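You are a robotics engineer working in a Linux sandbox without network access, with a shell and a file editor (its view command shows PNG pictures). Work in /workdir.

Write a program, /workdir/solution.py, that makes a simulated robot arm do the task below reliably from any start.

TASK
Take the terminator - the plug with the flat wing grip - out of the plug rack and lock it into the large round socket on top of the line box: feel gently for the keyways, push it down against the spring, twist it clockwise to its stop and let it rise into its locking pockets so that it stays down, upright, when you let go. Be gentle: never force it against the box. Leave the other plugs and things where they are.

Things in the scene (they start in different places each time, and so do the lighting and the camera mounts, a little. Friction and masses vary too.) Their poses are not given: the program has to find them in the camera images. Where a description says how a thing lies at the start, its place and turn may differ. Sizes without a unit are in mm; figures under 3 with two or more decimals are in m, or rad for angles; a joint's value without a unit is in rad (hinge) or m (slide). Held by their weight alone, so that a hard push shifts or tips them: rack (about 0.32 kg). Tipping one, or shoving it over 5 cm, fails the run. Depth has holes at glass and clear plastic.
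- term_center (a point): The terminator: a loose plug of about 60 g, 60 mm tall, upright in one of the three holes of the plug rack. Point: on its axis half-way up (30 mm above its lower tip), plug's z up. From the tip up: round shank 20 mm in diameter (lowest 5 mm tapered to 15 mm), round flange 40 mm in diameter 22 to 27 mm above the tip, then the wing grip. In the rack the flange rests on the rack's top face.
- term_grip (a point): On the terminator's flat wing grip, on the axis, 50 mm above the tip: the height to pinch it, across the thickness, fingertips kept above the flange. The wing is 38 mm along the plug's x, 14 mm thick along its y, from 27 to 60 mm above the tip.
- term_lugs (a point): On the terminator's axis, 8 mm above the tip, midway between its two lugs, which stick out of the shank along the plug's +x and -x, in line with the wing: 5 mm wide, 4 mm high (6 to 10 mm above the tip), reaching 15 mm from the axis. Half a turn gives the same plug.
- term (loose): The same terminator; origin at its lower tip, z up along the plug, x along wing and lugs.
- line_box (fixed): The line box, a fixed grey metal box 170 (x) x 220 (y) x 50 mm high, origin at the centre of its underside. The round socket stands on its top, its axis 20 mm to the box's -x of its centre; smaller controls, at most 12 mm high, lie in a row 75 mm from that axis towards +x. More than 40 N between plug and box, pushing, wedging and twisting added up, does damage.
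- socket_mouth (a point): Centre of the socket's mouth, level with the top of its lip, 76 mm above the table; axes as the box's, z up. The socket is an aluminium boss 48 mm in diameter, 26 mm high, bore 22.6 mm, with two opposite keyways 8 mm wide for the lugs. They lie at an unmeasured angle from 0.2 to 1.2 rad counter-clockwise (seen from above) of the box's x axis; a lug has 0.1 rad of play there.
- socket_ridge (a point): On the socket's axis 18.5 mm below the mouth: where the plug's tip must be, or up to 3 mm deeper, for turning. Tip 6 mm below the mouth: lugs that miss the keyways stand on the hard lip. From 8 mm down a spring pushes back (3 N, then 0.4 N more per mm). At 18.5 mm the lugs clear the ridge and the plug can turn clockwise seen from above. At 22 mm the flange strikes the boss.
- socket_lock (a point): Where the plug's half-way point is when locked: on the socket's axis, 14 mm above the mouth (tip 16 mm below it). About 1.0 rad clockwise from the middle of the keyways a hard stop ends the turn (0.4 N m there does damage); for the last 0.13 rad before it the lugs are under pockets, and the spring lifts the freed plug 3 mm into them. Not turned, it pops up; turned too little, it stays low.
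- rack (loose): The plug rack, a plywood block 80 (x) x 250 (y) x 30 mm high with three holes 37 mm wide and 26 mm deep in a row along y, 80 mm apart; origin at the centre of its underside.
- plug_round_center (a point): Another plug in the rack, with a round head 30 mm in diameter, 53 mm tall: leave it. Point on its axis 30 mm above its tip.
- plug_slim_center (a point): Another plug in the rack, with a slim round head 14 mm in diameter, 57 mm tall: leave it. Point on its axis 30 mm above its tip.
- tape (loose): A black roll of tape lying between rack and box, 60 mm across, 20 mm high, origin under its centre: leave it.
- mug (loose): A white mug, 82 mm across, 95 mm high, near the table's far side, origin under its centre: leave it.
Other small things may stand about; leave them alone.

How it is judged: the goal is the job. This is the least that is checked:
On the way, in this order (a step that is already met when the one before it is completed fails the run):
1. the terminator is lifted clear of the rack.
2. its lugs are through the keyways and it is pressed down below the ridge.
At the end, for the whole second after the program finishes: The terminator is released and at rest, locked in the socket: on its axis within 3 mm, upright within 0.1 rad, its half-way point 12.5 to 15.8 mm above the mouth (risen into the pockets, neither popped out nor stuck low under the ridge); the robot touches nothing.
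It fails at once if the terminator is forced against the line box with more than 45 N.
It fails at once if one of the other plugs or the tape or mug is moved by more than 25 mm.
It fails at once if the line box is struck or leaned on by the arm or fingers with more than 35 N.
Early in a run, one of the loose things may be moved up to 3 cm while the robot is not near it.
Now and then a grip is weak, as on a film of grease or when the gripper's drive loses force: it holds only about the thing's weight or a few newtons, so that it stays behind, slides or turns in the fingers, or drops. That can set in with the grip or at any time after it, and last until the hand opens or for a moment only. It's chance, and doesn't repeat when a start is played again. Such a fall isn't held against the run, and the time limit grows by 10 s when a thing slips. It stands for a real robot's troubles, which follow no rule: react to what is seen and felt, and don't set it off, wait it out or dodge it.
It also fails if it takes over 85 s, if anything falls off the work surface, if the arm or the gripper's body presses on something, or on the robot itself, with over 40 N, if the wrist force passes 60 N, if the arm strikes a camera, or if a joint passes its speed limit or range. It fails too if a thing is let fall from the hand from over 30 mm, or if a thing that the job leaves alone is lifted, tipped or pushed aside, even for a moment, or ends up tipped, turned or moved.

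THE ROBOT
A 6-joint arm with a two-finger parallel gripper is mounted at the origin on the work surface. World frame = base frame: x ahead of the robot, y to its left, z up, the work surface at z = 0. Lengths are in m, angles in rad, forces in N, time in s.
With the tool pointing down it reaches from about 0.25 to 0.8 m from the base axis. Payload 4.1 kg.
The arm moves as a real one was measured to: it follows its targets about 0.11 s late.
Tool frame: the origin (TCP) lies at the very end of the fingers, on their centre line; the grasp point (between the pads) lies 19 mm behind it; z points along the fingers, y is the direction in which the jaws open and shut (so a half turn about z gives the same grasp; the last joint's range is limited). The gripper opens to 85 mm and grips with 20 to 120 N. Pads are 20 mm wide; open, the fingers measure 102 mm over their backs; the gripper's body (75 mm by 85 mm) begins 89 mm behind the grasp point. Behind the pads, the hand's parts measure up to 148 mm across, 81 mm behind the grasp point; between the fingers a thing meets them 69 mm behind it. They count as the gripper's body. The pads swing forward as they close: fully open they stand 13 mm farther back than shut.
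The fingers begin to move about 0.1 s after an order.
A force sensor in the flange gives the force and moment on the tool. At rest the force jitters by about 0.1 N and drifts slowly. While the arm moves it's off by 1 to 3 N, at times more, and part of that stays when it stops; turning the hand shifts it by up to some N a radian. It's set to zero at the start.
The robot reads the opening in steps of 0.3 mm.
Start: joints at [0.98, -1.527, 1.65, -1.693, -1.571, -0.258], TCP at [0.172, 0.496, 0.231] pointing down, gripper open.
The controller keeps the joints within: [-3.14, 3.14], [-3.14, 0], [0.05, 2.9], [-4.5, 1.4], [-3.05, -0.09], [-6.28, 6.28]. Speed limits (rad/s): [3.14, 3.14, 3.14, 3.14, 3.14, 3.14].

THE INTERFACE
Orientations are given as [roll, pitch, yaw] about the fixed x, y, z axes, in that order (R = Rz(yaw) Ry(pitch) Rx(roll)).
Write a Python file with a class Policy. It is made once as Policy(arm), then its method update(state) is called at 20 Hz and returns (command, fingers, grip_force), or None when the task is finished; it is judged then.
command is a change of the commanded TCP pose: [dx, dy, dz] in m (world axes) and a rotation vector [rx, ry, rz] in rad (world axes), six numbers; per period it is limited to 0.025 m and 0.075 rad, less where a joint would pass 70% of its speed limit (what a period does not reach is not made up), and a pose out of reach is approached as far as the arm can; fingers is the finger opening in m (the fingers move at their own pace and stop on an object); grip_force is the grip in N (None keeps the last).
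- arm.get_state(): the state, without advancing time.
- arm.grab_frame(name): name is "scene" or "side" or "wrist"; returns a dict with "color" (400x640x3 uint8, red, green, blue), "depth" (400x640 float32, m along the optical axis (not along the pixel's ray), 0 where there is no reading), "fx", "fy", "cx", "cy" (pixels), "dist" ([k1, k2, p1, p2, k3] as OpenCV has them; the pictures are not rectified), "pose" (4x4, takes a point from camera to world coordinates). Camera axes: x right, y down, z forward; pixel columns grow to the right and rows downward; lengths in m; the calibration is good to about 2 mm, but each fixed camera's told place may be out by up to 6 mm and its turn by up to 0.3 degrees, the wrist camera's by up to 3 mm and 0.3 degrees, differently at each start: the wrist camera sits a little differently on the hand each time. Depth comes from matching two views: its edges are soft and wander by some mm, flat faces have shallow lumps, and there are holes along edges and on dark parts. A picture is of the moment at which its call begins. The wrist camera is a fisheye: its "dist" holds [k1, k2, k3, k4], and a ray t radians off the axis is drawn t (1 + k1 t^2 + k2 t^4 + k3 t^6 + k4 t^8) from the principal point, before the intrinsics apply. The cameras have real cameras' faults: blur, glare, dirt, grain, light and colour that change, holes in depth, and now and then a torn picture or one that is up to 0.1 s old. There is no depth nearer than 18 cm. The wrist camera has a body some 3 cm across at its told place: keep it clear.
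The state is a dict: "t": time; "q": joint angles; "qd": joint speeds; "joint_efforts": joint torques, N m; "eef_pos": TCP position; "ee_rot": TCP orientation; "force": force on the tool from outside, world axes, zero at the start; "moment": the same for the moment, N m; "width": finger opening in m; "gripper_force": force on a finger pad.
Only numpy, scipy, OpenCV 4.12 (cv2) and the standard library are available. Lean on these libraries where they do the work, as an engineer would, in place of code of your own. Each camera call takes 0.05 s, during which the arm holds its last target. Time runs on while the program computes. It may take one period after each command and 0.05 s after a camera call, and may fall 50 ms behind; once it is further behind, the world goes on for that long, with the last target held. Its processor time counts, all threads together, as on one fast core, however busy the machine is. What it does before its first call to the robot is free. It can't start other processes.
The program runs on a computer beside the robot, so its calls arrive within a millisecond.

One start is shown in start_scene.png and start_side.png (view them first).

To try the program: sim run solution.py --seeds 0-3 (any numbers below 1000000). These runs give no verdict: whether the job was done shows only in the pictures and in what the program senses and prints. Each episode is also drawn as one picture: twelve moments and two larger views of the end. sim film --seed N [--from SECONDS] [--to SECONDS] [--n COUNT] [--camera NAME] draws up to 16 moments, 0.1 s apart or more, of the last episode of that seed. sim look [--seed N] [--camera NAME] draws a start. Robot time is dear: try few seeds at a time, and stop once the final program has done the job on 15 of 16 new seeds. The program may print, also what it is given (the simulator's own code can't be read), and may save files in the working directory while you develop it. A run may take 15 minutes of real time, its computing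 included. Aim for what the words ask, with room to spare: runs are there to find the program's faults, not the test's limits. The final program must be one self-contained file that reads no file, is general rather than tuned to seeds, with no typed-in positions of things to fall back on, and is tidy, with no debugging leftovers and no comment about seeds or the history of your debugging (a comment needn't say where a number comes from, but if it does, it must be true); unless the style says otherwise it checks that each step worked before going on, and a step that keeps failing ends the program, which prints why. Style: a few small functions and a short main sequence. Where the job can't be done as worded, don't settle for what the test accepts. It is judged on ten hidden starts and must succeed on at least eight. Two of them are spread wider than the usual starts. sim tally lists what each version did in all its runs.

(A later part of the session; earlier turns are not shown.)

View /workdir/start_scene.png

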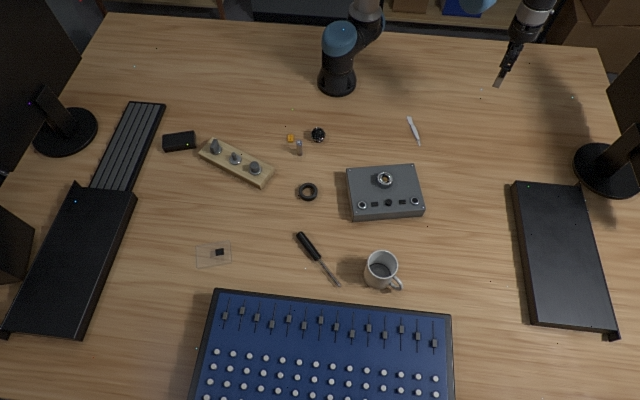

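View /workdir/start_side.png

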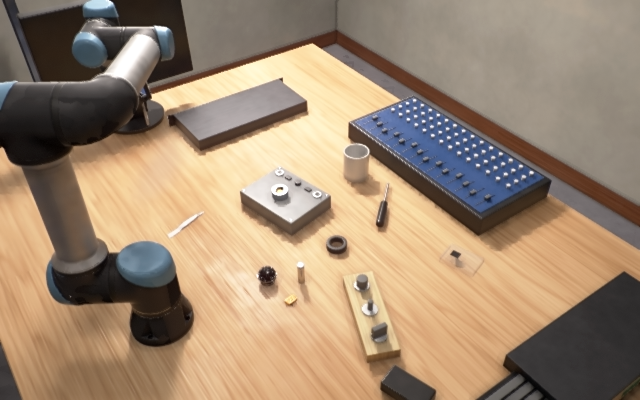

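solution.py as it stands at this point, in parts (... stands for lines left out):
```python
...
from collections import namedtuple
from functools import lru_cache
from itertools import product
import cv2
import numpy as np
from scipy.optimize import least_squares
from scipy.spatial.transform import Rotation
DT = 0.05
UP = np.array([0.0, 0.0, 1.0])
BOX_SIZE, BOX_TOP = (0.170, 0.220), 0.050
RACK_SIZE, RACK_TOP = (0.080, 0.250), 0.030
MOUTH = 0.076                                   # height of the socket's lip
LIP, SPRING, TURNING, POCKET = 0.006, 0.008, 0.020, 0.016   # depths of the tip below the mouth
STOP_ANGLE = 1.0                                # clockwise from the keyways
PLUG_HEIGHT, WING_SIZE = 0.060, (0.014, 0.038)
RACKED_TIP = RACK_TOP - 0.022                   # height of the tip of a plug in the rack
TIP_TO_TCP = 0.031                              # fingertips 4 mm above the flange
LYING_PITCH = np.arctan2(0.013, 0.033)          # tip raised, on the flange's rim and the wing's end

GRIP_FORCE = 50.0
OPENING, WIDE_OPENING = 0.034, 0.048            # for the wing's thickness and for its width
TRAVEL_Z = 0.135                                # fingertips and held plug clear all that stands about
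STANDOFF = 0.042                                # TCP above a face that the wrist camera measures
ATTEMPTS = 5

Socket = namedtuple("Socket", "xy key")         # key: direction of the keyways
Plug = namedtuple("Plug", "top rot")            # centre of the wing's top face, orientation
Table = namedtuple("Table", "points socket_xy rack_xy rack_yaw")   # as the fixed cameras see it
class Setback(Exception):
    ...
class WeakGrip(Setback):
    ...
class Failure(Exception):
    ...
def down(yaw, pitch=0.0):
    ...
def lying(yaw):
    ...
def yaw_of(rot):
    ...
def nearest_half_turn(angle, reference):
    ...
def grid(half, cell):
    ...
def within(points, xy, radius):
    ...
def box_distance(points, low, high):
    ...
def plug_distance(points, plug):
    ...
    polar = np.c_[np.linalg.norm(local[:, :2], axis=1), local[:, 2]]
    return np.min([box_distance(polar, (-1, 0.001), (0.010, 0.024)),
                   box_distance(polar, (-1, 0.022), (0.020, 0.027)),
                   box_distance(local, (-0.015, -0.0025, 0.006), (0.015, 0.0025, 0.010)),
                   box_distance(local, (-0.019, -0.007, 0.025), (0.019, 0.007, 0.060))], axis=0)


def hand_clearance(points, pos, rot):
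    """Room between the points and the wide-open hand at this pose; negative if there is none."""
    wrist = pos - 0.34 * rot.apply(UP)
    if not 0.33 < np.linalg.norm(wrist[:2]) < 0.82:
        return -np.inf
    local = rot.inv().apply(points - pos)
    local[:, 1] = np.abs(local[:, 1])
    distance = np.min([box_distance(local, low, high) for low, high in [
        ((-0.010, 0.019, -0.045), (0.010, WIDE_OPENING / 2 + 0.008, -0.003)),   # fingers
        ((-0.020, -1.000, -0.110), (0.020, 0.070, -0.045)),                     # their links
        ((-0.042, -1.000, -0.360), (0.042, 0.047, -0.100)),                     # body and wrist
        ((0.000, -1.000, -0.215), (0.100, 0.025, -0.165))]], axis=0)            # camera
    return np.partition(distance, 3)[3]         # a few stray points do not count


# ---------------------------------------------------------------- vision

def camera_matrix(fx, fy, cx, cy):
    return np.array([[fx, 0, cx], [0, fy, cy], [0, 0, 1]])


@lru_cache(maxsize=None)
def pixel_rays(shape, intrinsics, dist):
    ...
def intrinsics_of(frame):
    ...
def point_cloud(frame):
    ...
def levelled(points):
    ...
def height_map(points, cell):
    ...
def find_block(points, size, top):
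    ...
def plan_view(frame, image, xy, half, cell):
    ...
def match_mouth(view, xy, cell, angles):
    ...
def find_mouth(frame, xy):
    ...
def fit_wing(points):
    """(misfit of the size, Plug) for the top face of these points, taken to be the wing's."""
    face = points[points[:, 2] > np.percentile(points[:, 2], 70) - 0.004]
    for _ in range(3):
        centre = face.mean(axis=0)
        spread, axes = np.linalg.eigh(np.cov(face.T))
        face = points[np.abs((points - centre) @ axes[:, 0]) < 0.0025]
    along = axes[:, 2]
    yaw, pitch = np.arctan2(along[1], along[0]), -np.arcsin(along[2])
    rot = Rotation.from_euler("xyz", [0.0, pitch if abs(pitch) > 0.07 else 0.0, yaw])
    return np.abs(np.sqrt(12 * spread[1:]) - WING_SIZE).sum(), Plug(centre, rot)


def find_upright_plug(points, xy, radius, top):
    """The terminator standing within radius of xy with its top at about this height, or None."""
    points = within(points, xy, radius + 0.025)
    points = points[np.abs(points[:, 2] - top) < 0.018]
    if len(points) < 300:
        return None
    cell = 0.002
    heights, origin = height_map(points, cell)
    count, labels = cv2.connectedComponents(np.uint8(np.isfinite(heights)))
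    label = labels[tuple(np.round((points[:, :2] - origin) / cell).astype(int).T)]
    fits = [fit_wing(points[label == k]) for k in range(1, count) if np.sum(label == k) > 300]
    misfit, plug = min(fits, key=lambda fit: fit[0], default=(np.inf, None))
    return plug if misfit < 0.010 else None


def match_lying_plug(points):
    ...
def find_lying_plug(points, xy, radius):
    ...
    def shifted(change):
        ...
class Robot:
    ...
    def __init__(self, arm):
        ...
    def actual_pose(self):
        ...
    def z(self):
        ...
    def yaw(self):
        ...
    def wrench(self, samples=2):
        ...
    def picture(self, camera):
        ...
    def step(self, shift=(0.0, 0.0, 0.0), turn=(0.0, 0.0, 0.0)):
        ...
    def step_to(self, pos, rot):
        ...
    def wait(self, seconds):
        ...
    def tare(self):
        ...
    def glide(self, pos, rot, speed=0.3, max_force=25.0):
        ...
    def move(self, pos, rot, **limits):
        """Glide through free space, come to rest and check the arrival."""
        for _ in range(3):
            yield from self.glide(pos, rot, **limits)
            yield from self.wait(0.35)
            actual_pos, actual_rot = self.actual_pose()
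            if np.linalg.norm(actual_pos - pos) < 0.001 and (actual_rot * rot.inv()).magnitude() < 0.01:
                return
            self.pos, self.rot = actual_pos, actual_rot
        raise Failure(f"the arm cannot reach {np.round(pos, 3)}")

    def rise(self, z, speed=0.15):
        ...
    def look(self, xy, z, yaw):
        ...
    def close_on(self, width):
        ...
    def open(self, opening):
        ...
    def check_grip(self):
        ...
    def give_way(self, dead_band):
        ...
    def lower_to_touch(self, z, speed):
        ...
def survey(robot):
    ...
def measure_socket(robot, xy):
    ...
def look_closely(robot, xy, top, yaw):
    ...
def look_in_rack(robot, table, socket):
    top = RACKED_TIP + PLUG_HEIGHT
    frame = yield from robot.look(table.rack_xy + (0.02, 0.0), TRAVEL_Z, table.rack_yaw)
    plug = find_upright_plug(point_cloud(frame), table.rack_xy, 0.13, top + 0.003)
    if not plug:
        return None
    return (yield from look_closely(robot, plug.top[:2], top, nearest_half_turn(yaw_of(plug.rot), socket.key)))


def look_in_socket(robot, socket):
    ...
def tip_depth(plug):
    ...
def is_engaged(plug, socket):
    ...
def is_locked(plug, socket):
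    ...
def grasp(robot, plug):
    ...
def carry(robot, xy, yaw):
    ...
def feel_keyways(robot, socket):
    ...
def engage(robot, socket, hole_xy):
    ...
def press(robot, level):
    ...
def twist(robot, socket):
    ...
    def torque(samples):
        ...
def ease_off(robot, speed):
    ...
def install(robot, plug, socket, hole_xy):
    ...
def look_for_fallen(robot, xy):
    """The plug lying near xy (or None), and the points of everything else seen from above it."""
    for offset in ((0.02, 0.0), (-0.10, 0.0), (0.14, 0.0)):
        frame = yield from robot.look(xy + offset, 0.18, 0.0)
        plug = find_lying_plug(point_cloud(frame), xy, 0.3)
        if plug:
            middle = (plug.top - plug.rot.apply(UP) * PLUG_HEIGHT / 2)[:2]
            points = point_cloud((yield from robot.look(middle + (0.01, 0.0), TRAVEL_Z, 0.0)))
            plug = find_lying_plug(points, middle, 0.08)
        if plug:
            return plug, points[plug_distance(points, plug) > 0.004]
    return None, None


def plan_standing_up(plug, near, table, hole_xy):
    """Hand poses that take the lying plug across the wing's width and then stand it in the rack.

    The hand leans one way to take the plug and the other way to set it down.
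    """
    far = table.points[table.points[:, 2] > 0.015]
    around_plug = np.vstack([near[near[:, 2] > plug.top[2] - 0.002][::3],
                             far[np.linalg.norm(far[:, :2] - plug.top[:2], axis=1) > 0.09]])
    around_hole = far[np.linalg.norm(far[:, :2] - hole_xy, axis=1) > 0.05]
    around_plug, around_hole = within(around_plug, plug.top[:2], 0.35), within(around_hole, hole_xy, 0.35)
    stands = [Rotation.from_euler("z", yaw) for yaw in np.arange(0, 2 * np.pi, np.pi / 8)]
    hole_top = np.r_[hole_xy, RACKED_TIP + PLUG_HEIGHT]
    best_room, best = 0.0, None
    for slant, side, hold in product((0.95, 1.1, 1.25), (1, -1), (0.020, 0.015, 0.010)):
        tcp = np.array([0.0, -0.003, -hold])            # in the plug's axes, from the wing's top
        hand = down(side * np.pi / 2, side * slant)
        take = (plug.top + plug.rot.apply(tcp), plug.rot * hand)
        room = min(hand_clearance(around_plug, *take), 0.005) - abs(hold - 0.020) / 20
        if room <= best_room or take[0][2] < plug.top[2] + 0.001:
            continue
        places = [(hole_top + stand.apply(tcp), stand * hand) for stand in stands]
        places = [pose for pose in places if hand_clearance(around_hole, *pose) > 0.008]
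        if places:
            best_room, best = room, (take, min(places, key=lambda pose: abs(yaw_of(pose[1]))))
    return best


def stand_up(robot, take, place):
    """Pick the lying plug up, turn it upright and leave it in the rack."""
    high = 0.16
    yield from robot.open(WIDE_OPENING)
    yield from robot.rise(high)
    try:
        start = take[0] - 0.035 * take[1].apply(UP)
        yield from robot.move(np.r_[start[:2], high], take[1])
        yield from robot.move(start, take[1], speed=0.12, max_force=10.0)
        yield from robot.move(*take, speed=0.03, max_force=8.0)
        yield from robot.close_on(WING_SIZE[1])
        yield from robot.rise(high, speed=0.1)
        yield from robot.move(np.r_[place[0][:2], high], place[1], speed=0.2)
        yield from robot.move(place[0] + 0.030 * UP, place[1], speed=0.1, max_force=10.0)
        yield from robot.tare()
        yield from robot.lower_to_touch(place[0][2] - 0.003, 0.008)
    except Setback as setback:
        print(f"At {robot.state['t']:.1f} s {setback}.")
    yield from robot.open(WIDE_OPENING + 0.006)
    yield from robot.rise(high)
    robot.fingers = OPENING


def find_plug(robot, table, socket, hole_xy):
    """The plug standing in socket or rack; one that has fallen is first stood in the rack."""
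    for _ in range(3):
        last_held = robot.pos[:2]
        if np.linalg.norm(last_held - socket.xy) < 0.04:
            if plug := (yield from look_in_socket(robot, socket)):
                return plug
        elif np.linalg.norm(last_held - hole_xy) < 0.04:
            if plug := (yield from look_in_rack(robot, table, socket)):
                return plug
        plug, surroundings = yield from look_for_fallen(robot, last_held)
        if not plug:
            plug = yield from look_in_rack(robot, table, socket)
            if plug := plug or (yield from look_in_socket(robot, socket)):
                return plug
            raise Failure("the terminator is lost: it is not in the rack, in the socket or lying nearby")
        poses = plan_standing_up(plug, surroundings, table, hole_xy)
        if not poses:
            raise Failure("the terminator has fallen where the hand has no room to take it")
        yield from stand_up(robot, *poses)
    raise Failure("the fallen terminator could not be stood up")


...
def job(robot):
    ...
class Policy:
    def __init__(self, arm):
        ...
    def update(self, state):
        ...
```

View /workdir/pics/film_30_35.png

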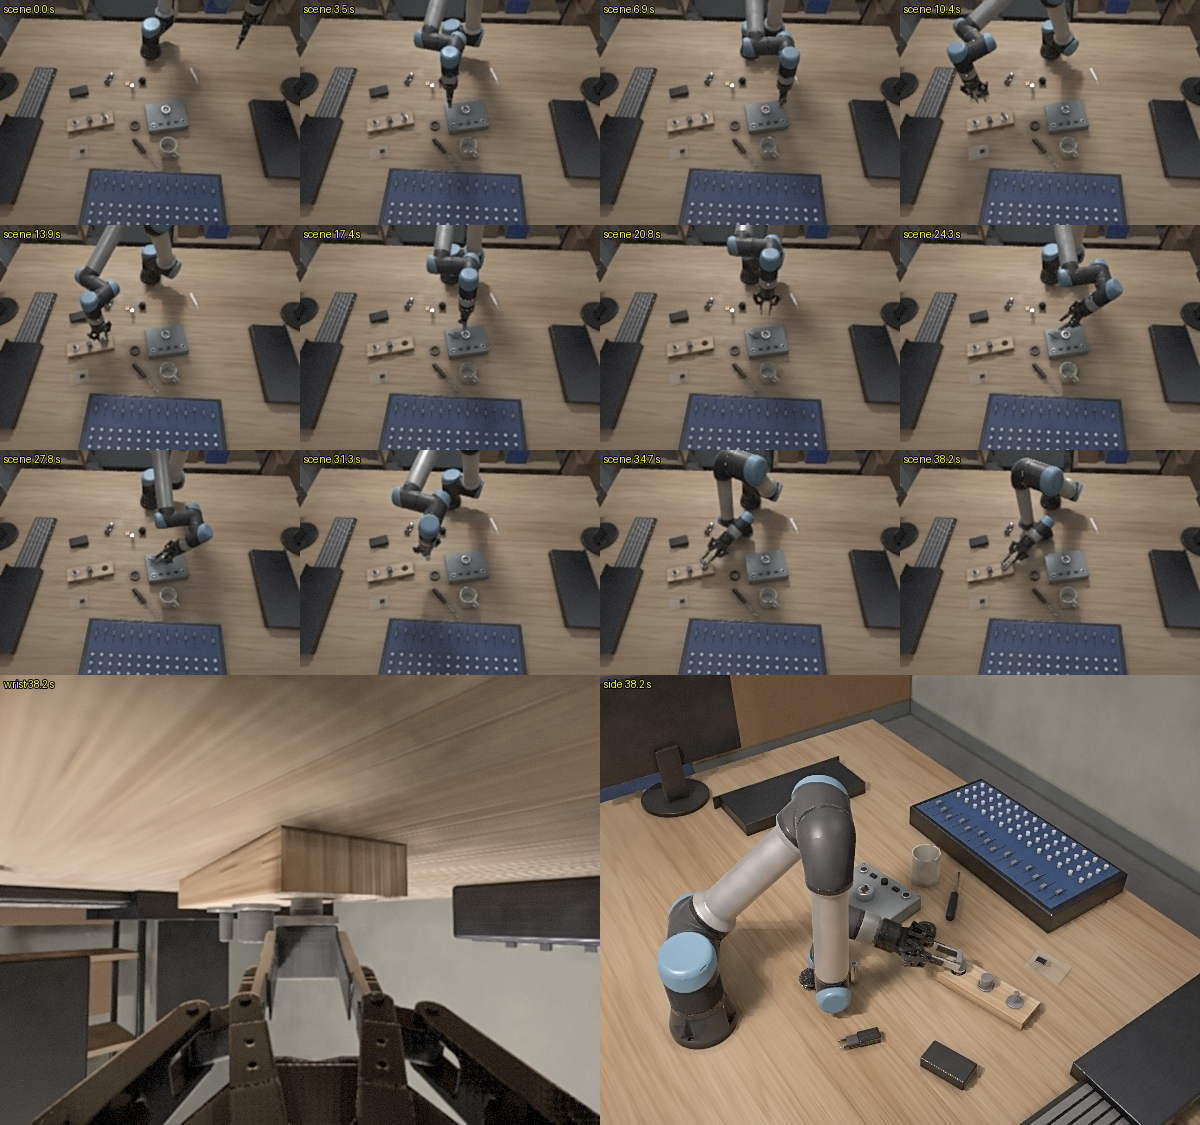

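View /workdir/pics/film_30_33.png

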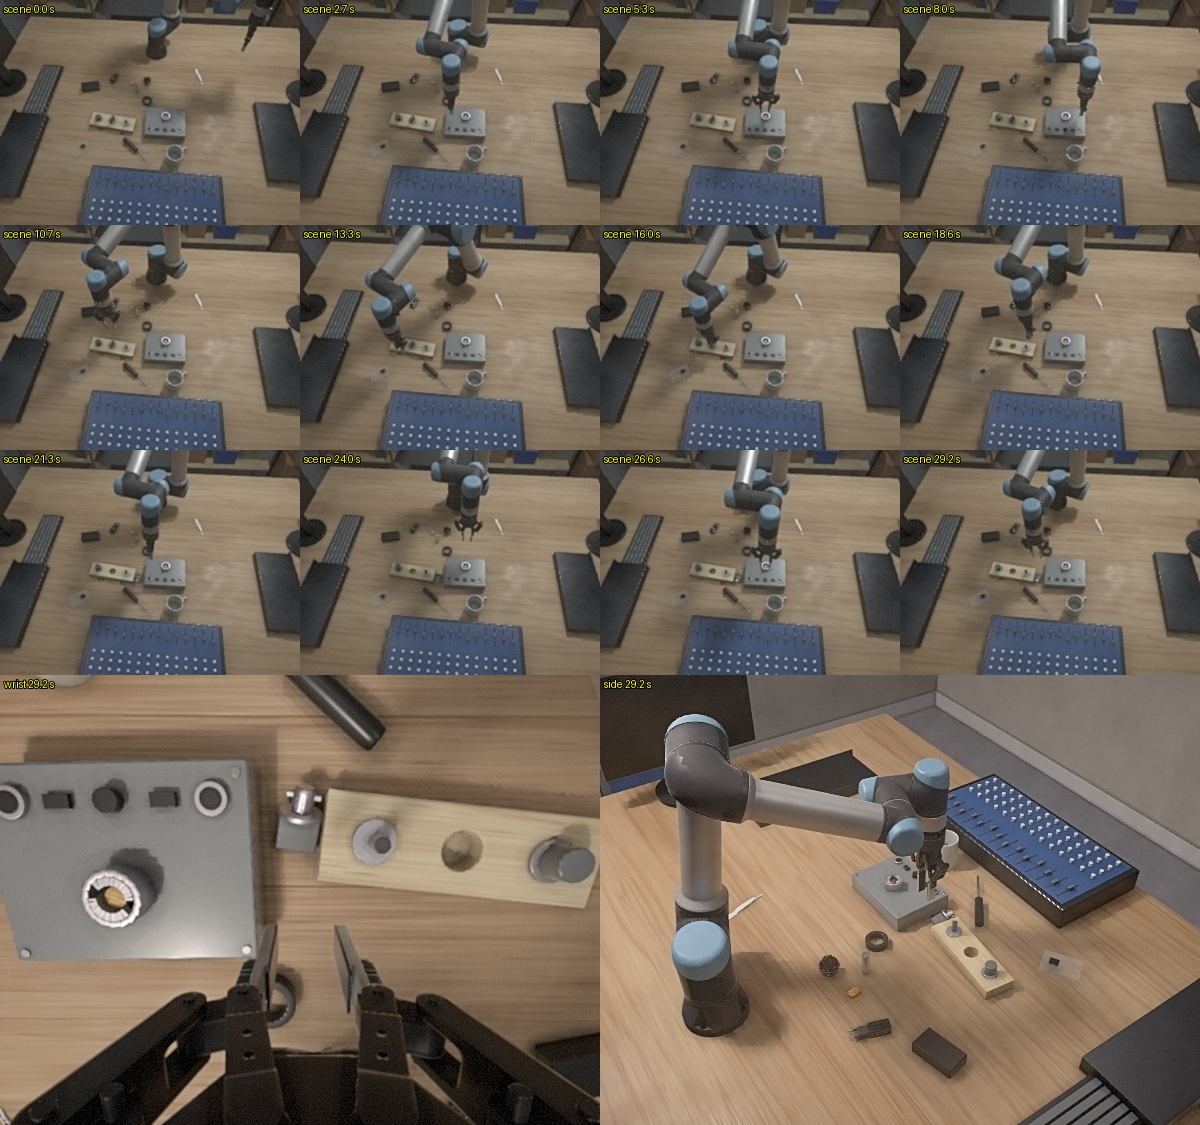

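```bash
cd /workdir; cat > edit3.py <<'E'
s=open('solution.py').read()
def rep(a,b,n=1):
    global s
    assert s.count(a)==n,a
    s=s.replace(a,b)
def between(a,b,new):
    global s
    i=s.index(a); j=s.index(b,i); s=s[:i]+new+s[j:]
between("def hand_clearance","# ---------------------------------------------------------------- vision",'''def wrist_clearance(points, pos, rot):
    """Room around the arm's first wrist joint, which swings low as the hand leans towards the base."""
    pointing = rot.apply(UP)
    wrist = pos - WRIST_TO_TCP * pointing
    pan = np.arctan2(wrist[1], wrist[0]) - np.arcsin(min(WRIST_SIDEWAYS / np.linalg.norm(wrist[:2]), 1.0))
    axis = np.array([-np.sin(pan), np.cos(pan), 0.0])
    link = np.cross(axis, pointing)
    joint = wrist + WRIST_LINK * link / np.linalg.norm(link) - WRIST_SIDEWAYS * axis
    if not 0.28 < np.linalg.norm(joint - SHOULDER) < 0.75:
        return -np.inf
    nearest = joint + np.outer(np.clip((points - joint) @ axis, -0.05, WRIST_SIDEWAYS), axis)
    return np.linalg.norm(points - nearest, axis=1).min(initial=joint[2] - 0.02) - 0.07


def clearance(points, pos, rot):
    """Room between the points and the wrist and wide-open hand at this pose; negative if there is none."""
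    local = rot.inv().apply(points - pos)
    local[:, 1] = np.abs(local[:, 1])
    parts = [((-0.010, 0.019, -0.045), (0.010, WIDE_OPENING / 2 + 0.008, -0.003)),   # fingers
             ((-0.020, -1.000, -0.110), (0.020, 0.070, -0.045)),                     # their links
             ((-0.042, -1.000, -0.360), (0.042, 0.047, -0.100)),                     # body
             ((0.000, -1.000, -0.215), (0.100, 0.025, -0.165))]                      # camera
    distance = np.min([box_distance(local, *part) for part in parts], axis=0)
    return min(np.partition(distance, 3)[3], wrist_clearance(points, pos, rot))      # a few stray points do not count


''')
rep("hand_clearance(","clearance(",2)
rep("GRIP_FORCE = 50.0\n","SHOULDER = np.array([0.0, 0.0, 0.1625])\nWRIST_TO_TCP, WRIST_LINK, WRIST_SIDEWAYS = 0.308, 0.100, 0.133\nGRIP_FORCE = 50.0\n")
rep("within(around_plug, plug.top[:2], 0.35), within(around_hole, hole_xy, 0.35)","within(around_plug, plug.top[:2], 0.5), within(around_hole, hole_xy, 0.5)")
rep("nearest_half_turn(yaw_of(plug.rot), socket.key)))","nearest_half_turn(yaw_of(plug.rot), socket.key / 2)))")
rep("misfit < 0.010","misfit < 0.008")
rep("robot.look(xy + offset, 0.18, 0.0)","robot.look((max(xy[0] + ahead, 0.36), xy[1]), 0.18, 0.0)")
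rep("for offset in ((0.02, 0.0), (-0.10, 0.0), (0.14, 0.0)):","for ahead in (0.02, -0.10, 0.14):")
open('solution.py','w').write(s)
E
python3 edit3.py
cat solution.py dbg_tail.py drop_tail.py > drop.py
cat solution.py dbg_tail.py > fa.py; cat >> fa.py <<'E'
# shallow first press (as after an unnoticed slide), then an interruption under the ridge
_press=press; _n=[0]
def press(robot,level):
    _n[0]+=1
    yield from _press(robot,level+(.004 if _n[0]==1 else 0))
_cg=Robot.check_grip; _m=[0]
def cg(self):
    key=[e[1] for e in EV if e[0]==0][0]['key']
    if not _m[0] and key-self.yaw>.5: _m[0]=1; raise WeakGrip('injected')
    _cg(self)
Robot.check_grip=cg
E
cat solution.py dbg_tail.py > fb.py; cat >> fb.py <<'E'
# first try 6 mm off the socket, second 2.7 mm off
_eng=engage; _n=[0]
def engage(robot,socket,hole):
    _n[0]+=1
    return (yield from _eng(robot,Socket(socket.xy+[(.004,.0045),(-.002,.0018),(0,0)][min(_n[0],3)-1],socket.key),hole))
E
sim run drop.py --seeds 35-37; sim run fa.py --seeds 40; sim run fb.py --seeds 41
```

```text
seed 35: ran (74.3 s, 1.45 s of it while the program computed)
  peaks (forces smoothed over 0.04 s; joint_speed as a share of its limit): {'wrist_N': 7.25, 'joint_speed': 0.63}
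  printed:
      7.3 measure_socket -> Socket(xy=array([0.51247012, 0.10676782]), key=np.float64(0.72)) | z 118.0 yaw -1.57 F [-0.5  2.9  0.1]
      11.4 look_closely -> top [ 559.2 -229.2   67.8] ypr [ 0.   0.  -2.4] | z 110.0 yaw 0.76 F [-0.6  0.1  0. ]
    forced drop 16.7417
    At 17.3 s the plug slipped out of the fingers.
      18.8 look_closely -> None | z 166.0 yaw 1.09 F [1.2 0.2 0.2]
      21.7 look_for_fallen -> (array([513.,  69.,  57.]), array([ 1.93, -0.  , -3.14])) | z 135.0 yaw -0.00 F [-0.4  1.7  0. ]
      38.1 stand_up -> None | z 153.3 yaw -2.75 F [-1.  -0.1  0.7]
      44.3 look_closely -> top [ 558.5 -230.5   68.2] ypr [0.   0.   1.96] | z 110.0 yaw -1.21 F [1.8 2.1 2.6]
      59.1 feel_keyways -> 0.10741246426939746 | z 101.0 yaw 0.77 F [-0.5  0.9  0.1]
      62.0 press -> None | z 87.5 yaw 0.72 F [-1.5  0.7  8.1]
      68.8 twist -> None | z 87.6 yaw -0.29 F [-0.7  1.9  7.9]
      71.2 ease_off -> None | z 92.1 yaw -0.27 F [0.2 1.3 2.5]
      72.8 look_closely -> top [512.7 106.8 120.7] ypr [0.   0.   2.87] | z 166.0 yaw -0.27 F [-0.7  1.7  1.6]
    The terminator is locked in the socket.
      held: gf 0.0..52.2 width 11.1..34.2 maxF 8.7 log 225383234
seed 36: ran (21.05 s, 1.45 s of it while the program computed)
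  peaks (forces smoothed over 0.04 s; joint_speed as a share of its limit): {'wrist_N': 5.38, 'joint_speed': 0.48}
  printed:
      8.0 measure_socket -> Socket(xy=array([ 0.5412981 , -0.10545964]), key=np.float64(0.3999999999999999)) | z 118.0 yaw -1.57 F [-1.5  3.5 -0.4]
      11.2 look_closely -> top [460.8 191.9  68.2] ypr [0.   0.   2.92] | z 110.0 yaw -0.20 F [-2.8  0.8  0.4]
    forced drop 15.9833
    At 16.6 s the plug slipped out of the fingers.
      19.4 look_for_fallen -> (array([590.,  40.,   7.]), array([ 1.93, -0.  ,  0.47])) | z 135.0 yaw 0.00 F [-0.1 -0.9  0.1]
    Giving up: the terminator has fallen where the hand has no room to take it.
      held: gf 0.0..51.3 width 11.1..17.0 maxF 4.2 log 225328263
seed 37: ran (21.57 s, 1.43 s of it while the program computed)
  peaks (forces smoothed over 0.04 s; joint_speed as a share of its limit): {'wrist_N': 3.94, 'joint_speed': 0.56}
  printed:
      6.8 measure_socket -> Socket(xy=array([0.49245622, 0.29237135]), key=np.float64(0.3799999999999999)) | z 118.0 yaw -1.57 F [ 7.1 -1.6 -0. ]
      10.7 look_closely -> top [ 577.2 -272.2   67.8] ypr [0.   0.   2.56] | z 110.0 yaw -0.60 F [ 5.9  1.5 -0.2]
    forced drop 16.6083
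    At 17.2 s the plug slipped out of the fingers.
      20.0 look_for_fallen -> (array([510., 156.,   6.]), array([1.94, 0.01, 2.59])) | z 135.0 yaw -0.00 F [-1.7  0.4  0.1]
    Giving up: the terminator has fallen where the hand has no room to take it.
      held: gf 0.0..51.6 width 11.1..17.0 maxF 3.6 log 225327782
seed 35 drawn, picture: /workdir/pics/film_33_35.png
seed 36 drawn, picture: /workdir/pics/film_33_36.png
seed 37 drawn, picture: /workdir/pics/film_33_37.png
3 run
seed 40: ran (62.87 s, 1.17 s of it while the program computed)
  peaks (forces smoothed over 0.04 s; joint_speed as a share of its limit): {'wrist_N': 7.71, 'joint_speed': 0.61}
  printed:
      7.1 measure_socket -> Socket(xy=array([0.4877616 , 0.17149616]), key=np.float64(0.6399999999999999)) | z 118.0 yaw -1.57 F [ 0.4 -2.3  0.4]
      10.7 look_closely -> top [ 507.7 -325.1   67.9] ypr [0.   0.   2.81] | z 110.0 yaw -0.35 F [ 1.1 -1.1 -0.4]
      25.6 feel_keyways -> 0.10713172624486372 | z 100.8 yaw 0.69 F [-0.4  0.9  0.7]
      28.0 press -> None | z 91.2 yaw 0.64 F [-1.   0.9  6.8]
    At 30.0 s the turn was blocked after 0.16 rad.
      32.2 ease_off -> None | z 99.3 yaw 0.54 F [0.7 2.1 1.8]
      33.8 look_closely -> top [487.5 171.7 128. ] ypr [ 0.    0.   -2.59] | z 166.0 yaw 0.54 F [0.3 1.8 1. ]
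    At 37.5 s the grip has gone weak.
      37.5 ease_off -> None | z 96.8 yaw 0.55 F [ 0.  -0.5  1.9]
      39.1 look_closely -> top [487.4 171.9 128. ] ypr [ 0.   0.  -2.6] | z 166.0 yaw 0.55 F [-0.1  0.4  0.1]
      44.9 press -> None | z 87.2 yaw 0.54 F [-1.9 -0.   7.2]
    At 47.1 s injected.
      47.6 ease_off -> None | z 88.8 yaw 0.09 F [1.3 0.5 3.5]
      49.2 look_closely -> top [488.1 171.8 117.7] ypr [ 0.    0.   -3.06] | z 166.0 yaw 0.09 F [0.6 0.4 0.2]
      53.6 press -> None | z 87.2 yaw 0.09 F [-1.7  0.8  6.5]
      57.3 twist -> None | z 87.3 yaw -0.39 F [-0.8 -1.5  6.5]
      59.8 ease_off -> None | z 92.0 yaw -0.37 F [ 0.9 -0.6  2.4]
      61.4 look_closely -> top [488.5 171.6 120.8] ypr [0.   0.   2.79] | z 166.0 yaw -0.37 F [-0.3 -0.1 -0.1]
    The terminator is locked in the socket.
      held: gf 51.3..52.5 width 11.3..11.3 maxF 7.9 log 225461772
seed 40 drawn, picture: /workdir/pics/film_34_40.png
1 run
seed 41: ran (72.69 s, 1.09 s of it while the program computed)
  peaks (forces smoothed over 0.04 s; joint_speed as a share of its limit): {'wrist_N': 8.88, 'joint_speed': 0.45}
  printed:
      8.3 measure_socket -> Socket(xy=array([ 0.6246732 , -0.20149005]), key=np.float64(1.04)) | z 118.0 yaw -1.57 F [ 1.7 -1.2 -0.2]
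      12.4 look_closely -> top [506.7 305.2  68.1] ypr [ 0.    0.   -2.77] | z 110.0 yaw 0.39 F [ 0.4 -0.2  0.2]
    At 38.9 s the keyways were not felt.
      39.1 ease_off -> None | z 39.4 yaw 0.78 F [0.3 0.1 1.7]
      41.7 look_closely -> top [506.3 304.9  68. ] ypr [ 0.    0.   -2.37] | z 110.0 yaw 0.78 F [-0.3 -0.3  0.4]
      57.3 feel_keyways -> 0.10713613890386806 | z 100.7 yaw 1.01 F [ 2.6 -2.  -0. ]
      60.3 press -> None | z 87.2 yaw 0.99 F [ 1.4 -0.8  8.4]
      66.9 twist -> None | z 87.1 yaw -0.01 F [ 0.4 -3.8  7.2]
      69.6 ease_off -> None | z 91.8 yaw 0.01 F [ 2.3 -3.9  1.7]
      71.2 look_closely -> top [ 623.2 -201.4  120.6] ypr [ 0.    0.   -3.13] | z 166.0 yaw 0.01 F [1.8 1.5 0.2]
    The terminator is locked in the socket.
      held: gf 51.2..52.2 width 11.3..11.3 maxF 10.0 log 225550030
seed 41 drawn, picture: /workdir/pics/film_35_41.png
1 run
```

```bash
cd /workdir; cat > t3.py <<'E'
from solution import *
import solution as S,pickle,sys
np.set_printoptions(precision=3,suppress=True)
ims=[]
for n in sys.argv[1:]:
    o=pickle.load(open(f'd/r_{n}.pk','rb'));f=o['pics'][-1][2];P=point_cloud(f)
    ims.append(f['color'][...,::-1])
    p=find_lying_plug(P,f['pose'][:2,3],.09);near=P[plug_distance(P,p)>.004];near=near[near[:,2]>p.top[2]-.002][::3]
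    for slant,side,hold in product((.95,1.1,1.25,1.4),(1,-1),(.02,.01)):
        tcp=np.array([0,-.003,-hold]);pose=(p.top+p.rot.apply(tcp),p.rot*down(side*np.pi/2,side*slant))
        print(n,slant,side,hold,'z%.1f'%(1e3*(pose[0][2]-p.top[2])),'%.4f %.4f'%(clearance(near,*pose),wrist_clearance(near,*pose)))
cv2.imwrite('m.png',np.hstack(ims))
E
python3 t3.py 225328263 225327782
```

View /workdir/m.png

```text
225328263 0.95 1 0.02 z4.2 -0.0200 0.1295
225328263 0.95 1 0.01 z0.7 -0.0200 0.1261
225328263 0.95 -1 0.02 z4.2 -0.0200 0.1295
225328263 0.95 -1 0.01 z0.7 -0.0200 0.1261
225328263 1.1 1 0.02 z4.2 -0.0172 0.1422
225328263 1.1 1 0.01 z0.7 -0.0200 0.1411
225328263 1.1 -1 0.02 z4.2 -0.0172 0.1422
225328263 1.1 -1 0.01 z0.7 -0.0200 0.1411
225328263 1.25 1 0.02 z4.2 -0.0125 0.1337
225328263 1.25 1 0.01 z0.7 -0.0152 0.1379
225328263 1.25 -1 0.02 z4.2 -0.0125 0.1337
225328263 1.25 -1 0.01 z0.7 -0.0152 0.1379
225328263 1.4 1 0.02 z4.2 -0.0083 0.1188
225328263 1.4 1 0.01 z0.7 -0.0107 0.1212
225328263 1.4 -1 0.02 z4.2 -0.0083 0.1188
225328263 1.4 -1 0.01 z0.7 -0.0107 0.1212
225327782 0.95 1 0.02 z4.4 -0.0200 0.1226
225327782 0.95 1 0.01 z0.8 -0.0200 0.1213
225327782 0.95 -1 0.02 z4.4 -0.0200 0.1226
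225327782 0.95 -1 0.01 z0.8 -0.0200 0.1213
225327782 1.1 1 0.02 z4.4 -0.0173 0.1244
225327782 1.1 1 0.01 z0.8 -0.0199 0.1289
225327782 1.1 -1 0.02 z4.4 -0.0173 0.1244
225327782 1.1 -1 0.01 z0.8 -0.0199 0.1289
225327782 1.25 1 0.02 z4.4 -0.0125 0.1115
225327782 1.25 1 0.01 z0.8 -0.0152 0.1142
225327782 1.25 -1 0.02 z4.4 -0.0125 0.1115
225327782 1.25 -1 0.01 z0.8 -0.0152 0.1142
225327782 1.4 1 0.02 z4.4 -0.0082 0.1031
225327782 1.4 1 0.01 z0.8 -0.0109 0.1037
225327782 1.4 -1 0.02 z4.4 -0.0082 0.1031
225327782 1.4 -1 0.01 z0.8 -0.0109 0.1037
```

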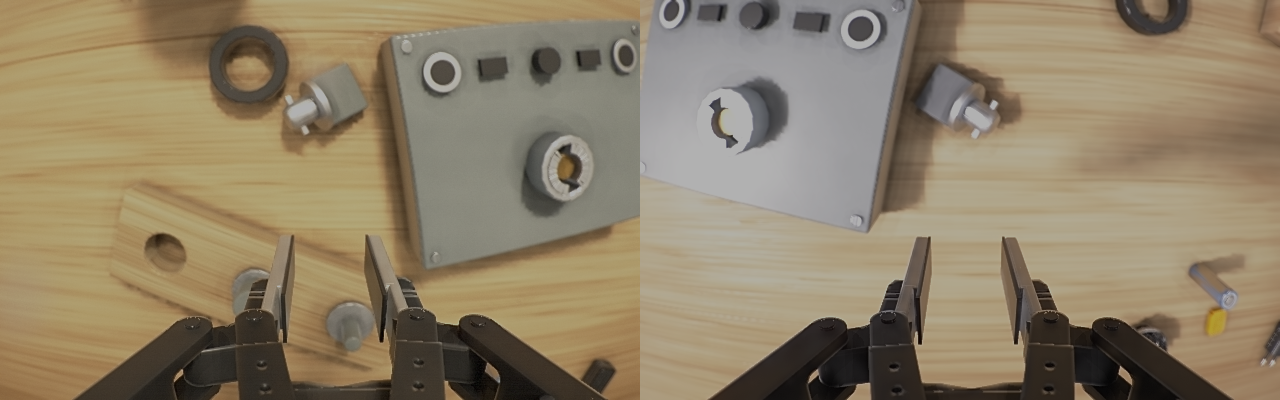

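```bash
cd /workdir; cat > edit4.py <<'E'
s=open('solution.py').read()
def rep(a,b,n=1):
    global s
    assert s.count(a)==n,a
    s=s.replace(a,b)
def between(a,b,new):
    global s
    i=s.index(a); j=s.index(b,i); s=s[:i]+new+s[j:]
between("def plan_standing_up","    high = 0.16",'''def hand_pose(plug, slant, hold, side=1):
    """The hand across the wing's width, at slant to the plug's axis and hold below the wing's top."""
    return plug.top + plug.rot.apply([0.0, -0.003, -hold]), plug.rot * down(side * np.pi / 2, side * slant)


def plan_transfer(plug, near, goals, far, grips):
    """Hand poses (take, place) that bring the plug to one of the goals, or None."""
    for grip in grips:
        take = hand_pose(plug, *grip)
        if take[0][2] > plug.top[2] + 0.001 and clearance(near, *take) > 0.001:
            places = [hand_pose(goal, *grip) for goal in goals]
            for place in sorted(places, key=lambda pose: abs(yaw_of(pose[1]))):
                if clearance(far, *place) > 0.008:
                    return take, place
    return None


def clear_spot(table, far, xy):
    """A lying pose on bare table near xy in which the leaning hand can take the plug, or None."""
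    offsets = np.stack(grid(0.18, 0.03), axis=-1).reshape(-1, 2)
    for spot in sorted(xy + offsets, key=lambda spot: np.linalg.norm(spot - xy)):
        heights = within(table.points, spot, 0.06)[:, 2]
        if spot[0] > 0.35 and len(heights) > 500 and np.percentile(heights, 99) < 0.008:
            for yaw in np.arange(0, 2 * np.pi, np.pi / 4):
                plug = Plug(np.r_[spot + 0.025 * np.array([np.cos(yaw), np.sin(yaw)]), 0.0065], lying(yaw))
                if clearance(far, *hand_pose(plug, 1.1, 0.020)) > 0.012:
                    return plug
    return None


def plan_recovery(plug, seen, table, hole_xy):
    """Stand the lying plug in the rack, the hand leaning one way to take it and the other to set it down.

    Without room to lean, take it from straight above and lay it on a clear spot first.
    """
    things = table.points[table.points[:, 2] > 0.015]
    near = np.vstack([seen[seen[:, 2] > plug.top[2] - 0.002][::3],
                      things[np.linalg.norm(things[:, :2] - plug.top[:2], axis=1) > 0.09]])
    far = things[np.linalg.norm(things[:, :2] - hole_xy, axis=1) > 0.05]
    racked = [Plug(np.r_[hole_xy, RACKED_TIP + PLUG_HEIGHT], Rotation.from_euler("z", yaw))
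              for yaw in np.arange(0, 2 * np.pi, np.pi / 8)]
    sides = sorted((1, -1), key=lambda side: abs(yaw_of(hand_pose(plug, 1.1, 0.020, side)[1])))
    poses = plan_transfer(plug, near, racked, far, product((0.95, 1.1, 1.25), (0.020, 0.015), sides))
    if not poses and (spot := clear_spot(table, far, plug.top[:2])):
        poses = plan_transfer(plug, near, [spot], far, product([np.pi / 2 + LYING_PITCH], (0.016, 0.012), sides))
    if not poses:
        raise Failure("the terminator has fallen where the hand has no room to take it")
    return poses


def transfer(robot, take, place):
    """Pick the lying plug up at one hand pose and set it down at the other."""
''')
between("        poses = plan_standing_up","    raise Failure(\"the fallen","        yield from transfer(robot, *plan_recovery(plug, surroundings, table, hole_xy))\n")
rep("""    for _ in range(3):
        last_held""","""    for _ in range(4):
        last_held""")
rep("place[0] + 0.030 * UP","place[0] + 0.025 * UP")
open('solution.py','w').write(s)
E
python3 edit4.py; sed -i "s/stand_up/transfer/g" dbg_tail.py
cat solution.py dbg_tail.py drop_tail.py > drop.py;sim run drop.py --seeds 36-38
```

```text
seed 36: stopped at 85.00 s: out of time (85.0 s, 2.01 s of it while the program computed)
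  peaks (forces smoothed over 0.04 s; joint_speed as a share of its limit): {'wrist_N': 8.79, 'joint_speed': 0.48}
  printed:
      8.0 measure_socket -> Socket(xy=array([ 0.5412981 , -0.10545964]), key=np.float64(0.3999999999999999)) | z 118.0 yaw -1.57 F [-1.5  3.5 -0.4]
      11.2 look_closely -> top [460.9 191.9  68.3] ypr [0.   0.   2.92] | z 110.0 yaw -0.20 F [-2.6  1.   0.6]
    forced drop 16.0167
    At 16.6 s the plug slipped out of the fingers.
      19.5 look_for_fallen -> (array([588.,  44.,   7.]), array([1.93, 0.  , 0.74])) | z 135.0 yaw 0.00 F [-0.1 -1.1 -0. ]
      36.6 transfer -> None | z 154.8 yaw 1.57 F [ 0.3 -0.   0.6]
      39.7 look_for_fallen -> (array([588., 247.,   7.]), array([1.94, 0.01, 3.14])) | z 135.0 yaw -0.00 F [-2.4  0.7  1.1]
      57.8 transfer -> None | z 153.5 yaw -0.79 F [-0.4 -0.5  0.2]
      61.2 look_closely -> top [459.7 191.8  68. ] ypr [ 0.    0.   -2.34] | z 110.0 yaw 0.80 F [-0.9 -0.8  0.6]
      75.1 feel_keyways -> 0.1071207778068183 | z 100.8 yaw 0.45 F [-0.7  0.4  0.8]
      78.0 press -> None | z 87.2 yaw 0.40 F [-1.9  0.3  6.8]
      held: gf 0.0..53.7 width 11.1..34.4 maxF 9.8 log 225710910
      84.7 twist -> None | z 87.3 yaw -0.61 F [-2.1  1.1  8.1]
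seed 37: ran (23.37 s, 1.62 s of it while the program computed)
  peaks (forces smoothed over 0.04 s; joint_speed as a share of its limit): {'wrist_N': 3.94, 'joint_speed': 0.56}
  printed:
      6.9 measure_socket -> Socket(xy=array([0.49235622, 0.29237135]), key=np.float64(0.3799999999999999)) | z 118.0 yaw -1.57 F [ 7.1 -2.  -0.1]
      10.7 look_closely -> top [ 577.2 -272.3   67.8] ypr [0.   0.   2.56] | z 110.0 yaw -0.60 F [ 5.7  1.8 -0.2]
    forced drop 17.0917
    At 17.7 s the plug slipped out of the fingers.
      19.2 look_closely -> None | z 166.0 yaw 0.72 F [-3.3  0.  -0.2]
      21.6 look_for_fallen -> (array([502., 254.,  56.]), array([1.94, 0.01, 2.9 ])) | z 135.0 yaw -0.00 F [-2.   0.9 -0.2]
    Giving up: the terminator has fallen where the hand has no room to take it.
      held: gf 0.0..51.6 width 11.1..17.0 maxF 4.3 log 225649700
seed 38: ran (28.47 s, 1.52 s of it while the program computed)
  peaks (forces smoothed over 0.04 s; joint_speed as a share of its limit): {'wrist_N': 4.7, 'joint_speed': 0.47}
  printed:
      8.1 measure_socket -> Socket(xy=array([ 0.47348828, -0.1780833 ]), key=np.float64(0.8299999999999998)) | z 118.0 yaw -1.57 F [-0.5  1.3  0.1]
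      11.6 look_closely -> top [537.8 155.3  68. ] ypr [ 0.   0.  -2.9] | z 110.0 yaw 0.24 F [-0.4  0.2  0.1]
    forced drop 16.85
    At 17.4 s the plug slipped out of the fingers.
      19.1 look_closely -> None | z 166.0 yaw 1.17 F [ 0.3  0.7 -0.1]
      23.7 look_for_fallen -> None | z 180.0 yaw 0.00 F [-0.8  0.1 -0.7]
      27.0 look_closely -> None | z 166.0 yaw -0.03 F [-0.6  0.4 -1.3]
    Giving up: the terminator is lost: it is not in the rack, in the socket or lying nearby.
      held: gf 0.0..51.4 width 11.1..17.0 maxF 3.0 log 225660012
seed 36 drawn, picture: /workdir/pics/film_38_36.png
seed 37 drawn, picture: /workdir/pics/film_38_37.png
seed 38 drawn, picture: /workdir/pics/film_38_38.png
3 run
```

```bash
cd /workdir; python3 -c "
import pickle,cv2,numpy as np
a=pickle.load(open('d/r_225649700.pk','rb'))['pics'][-1][2]['color'];b=pickle.load(open('d/r_225660012.pk','rb'))['pics']
cv2.imwrite('m.png',np.vstack([np.hstack([a,b[-6][2]['color']]),np.hstack([b[-5][2]['color'],b[-4][2]['color']])])[...,::-1])"
```

View /workdir/m.png

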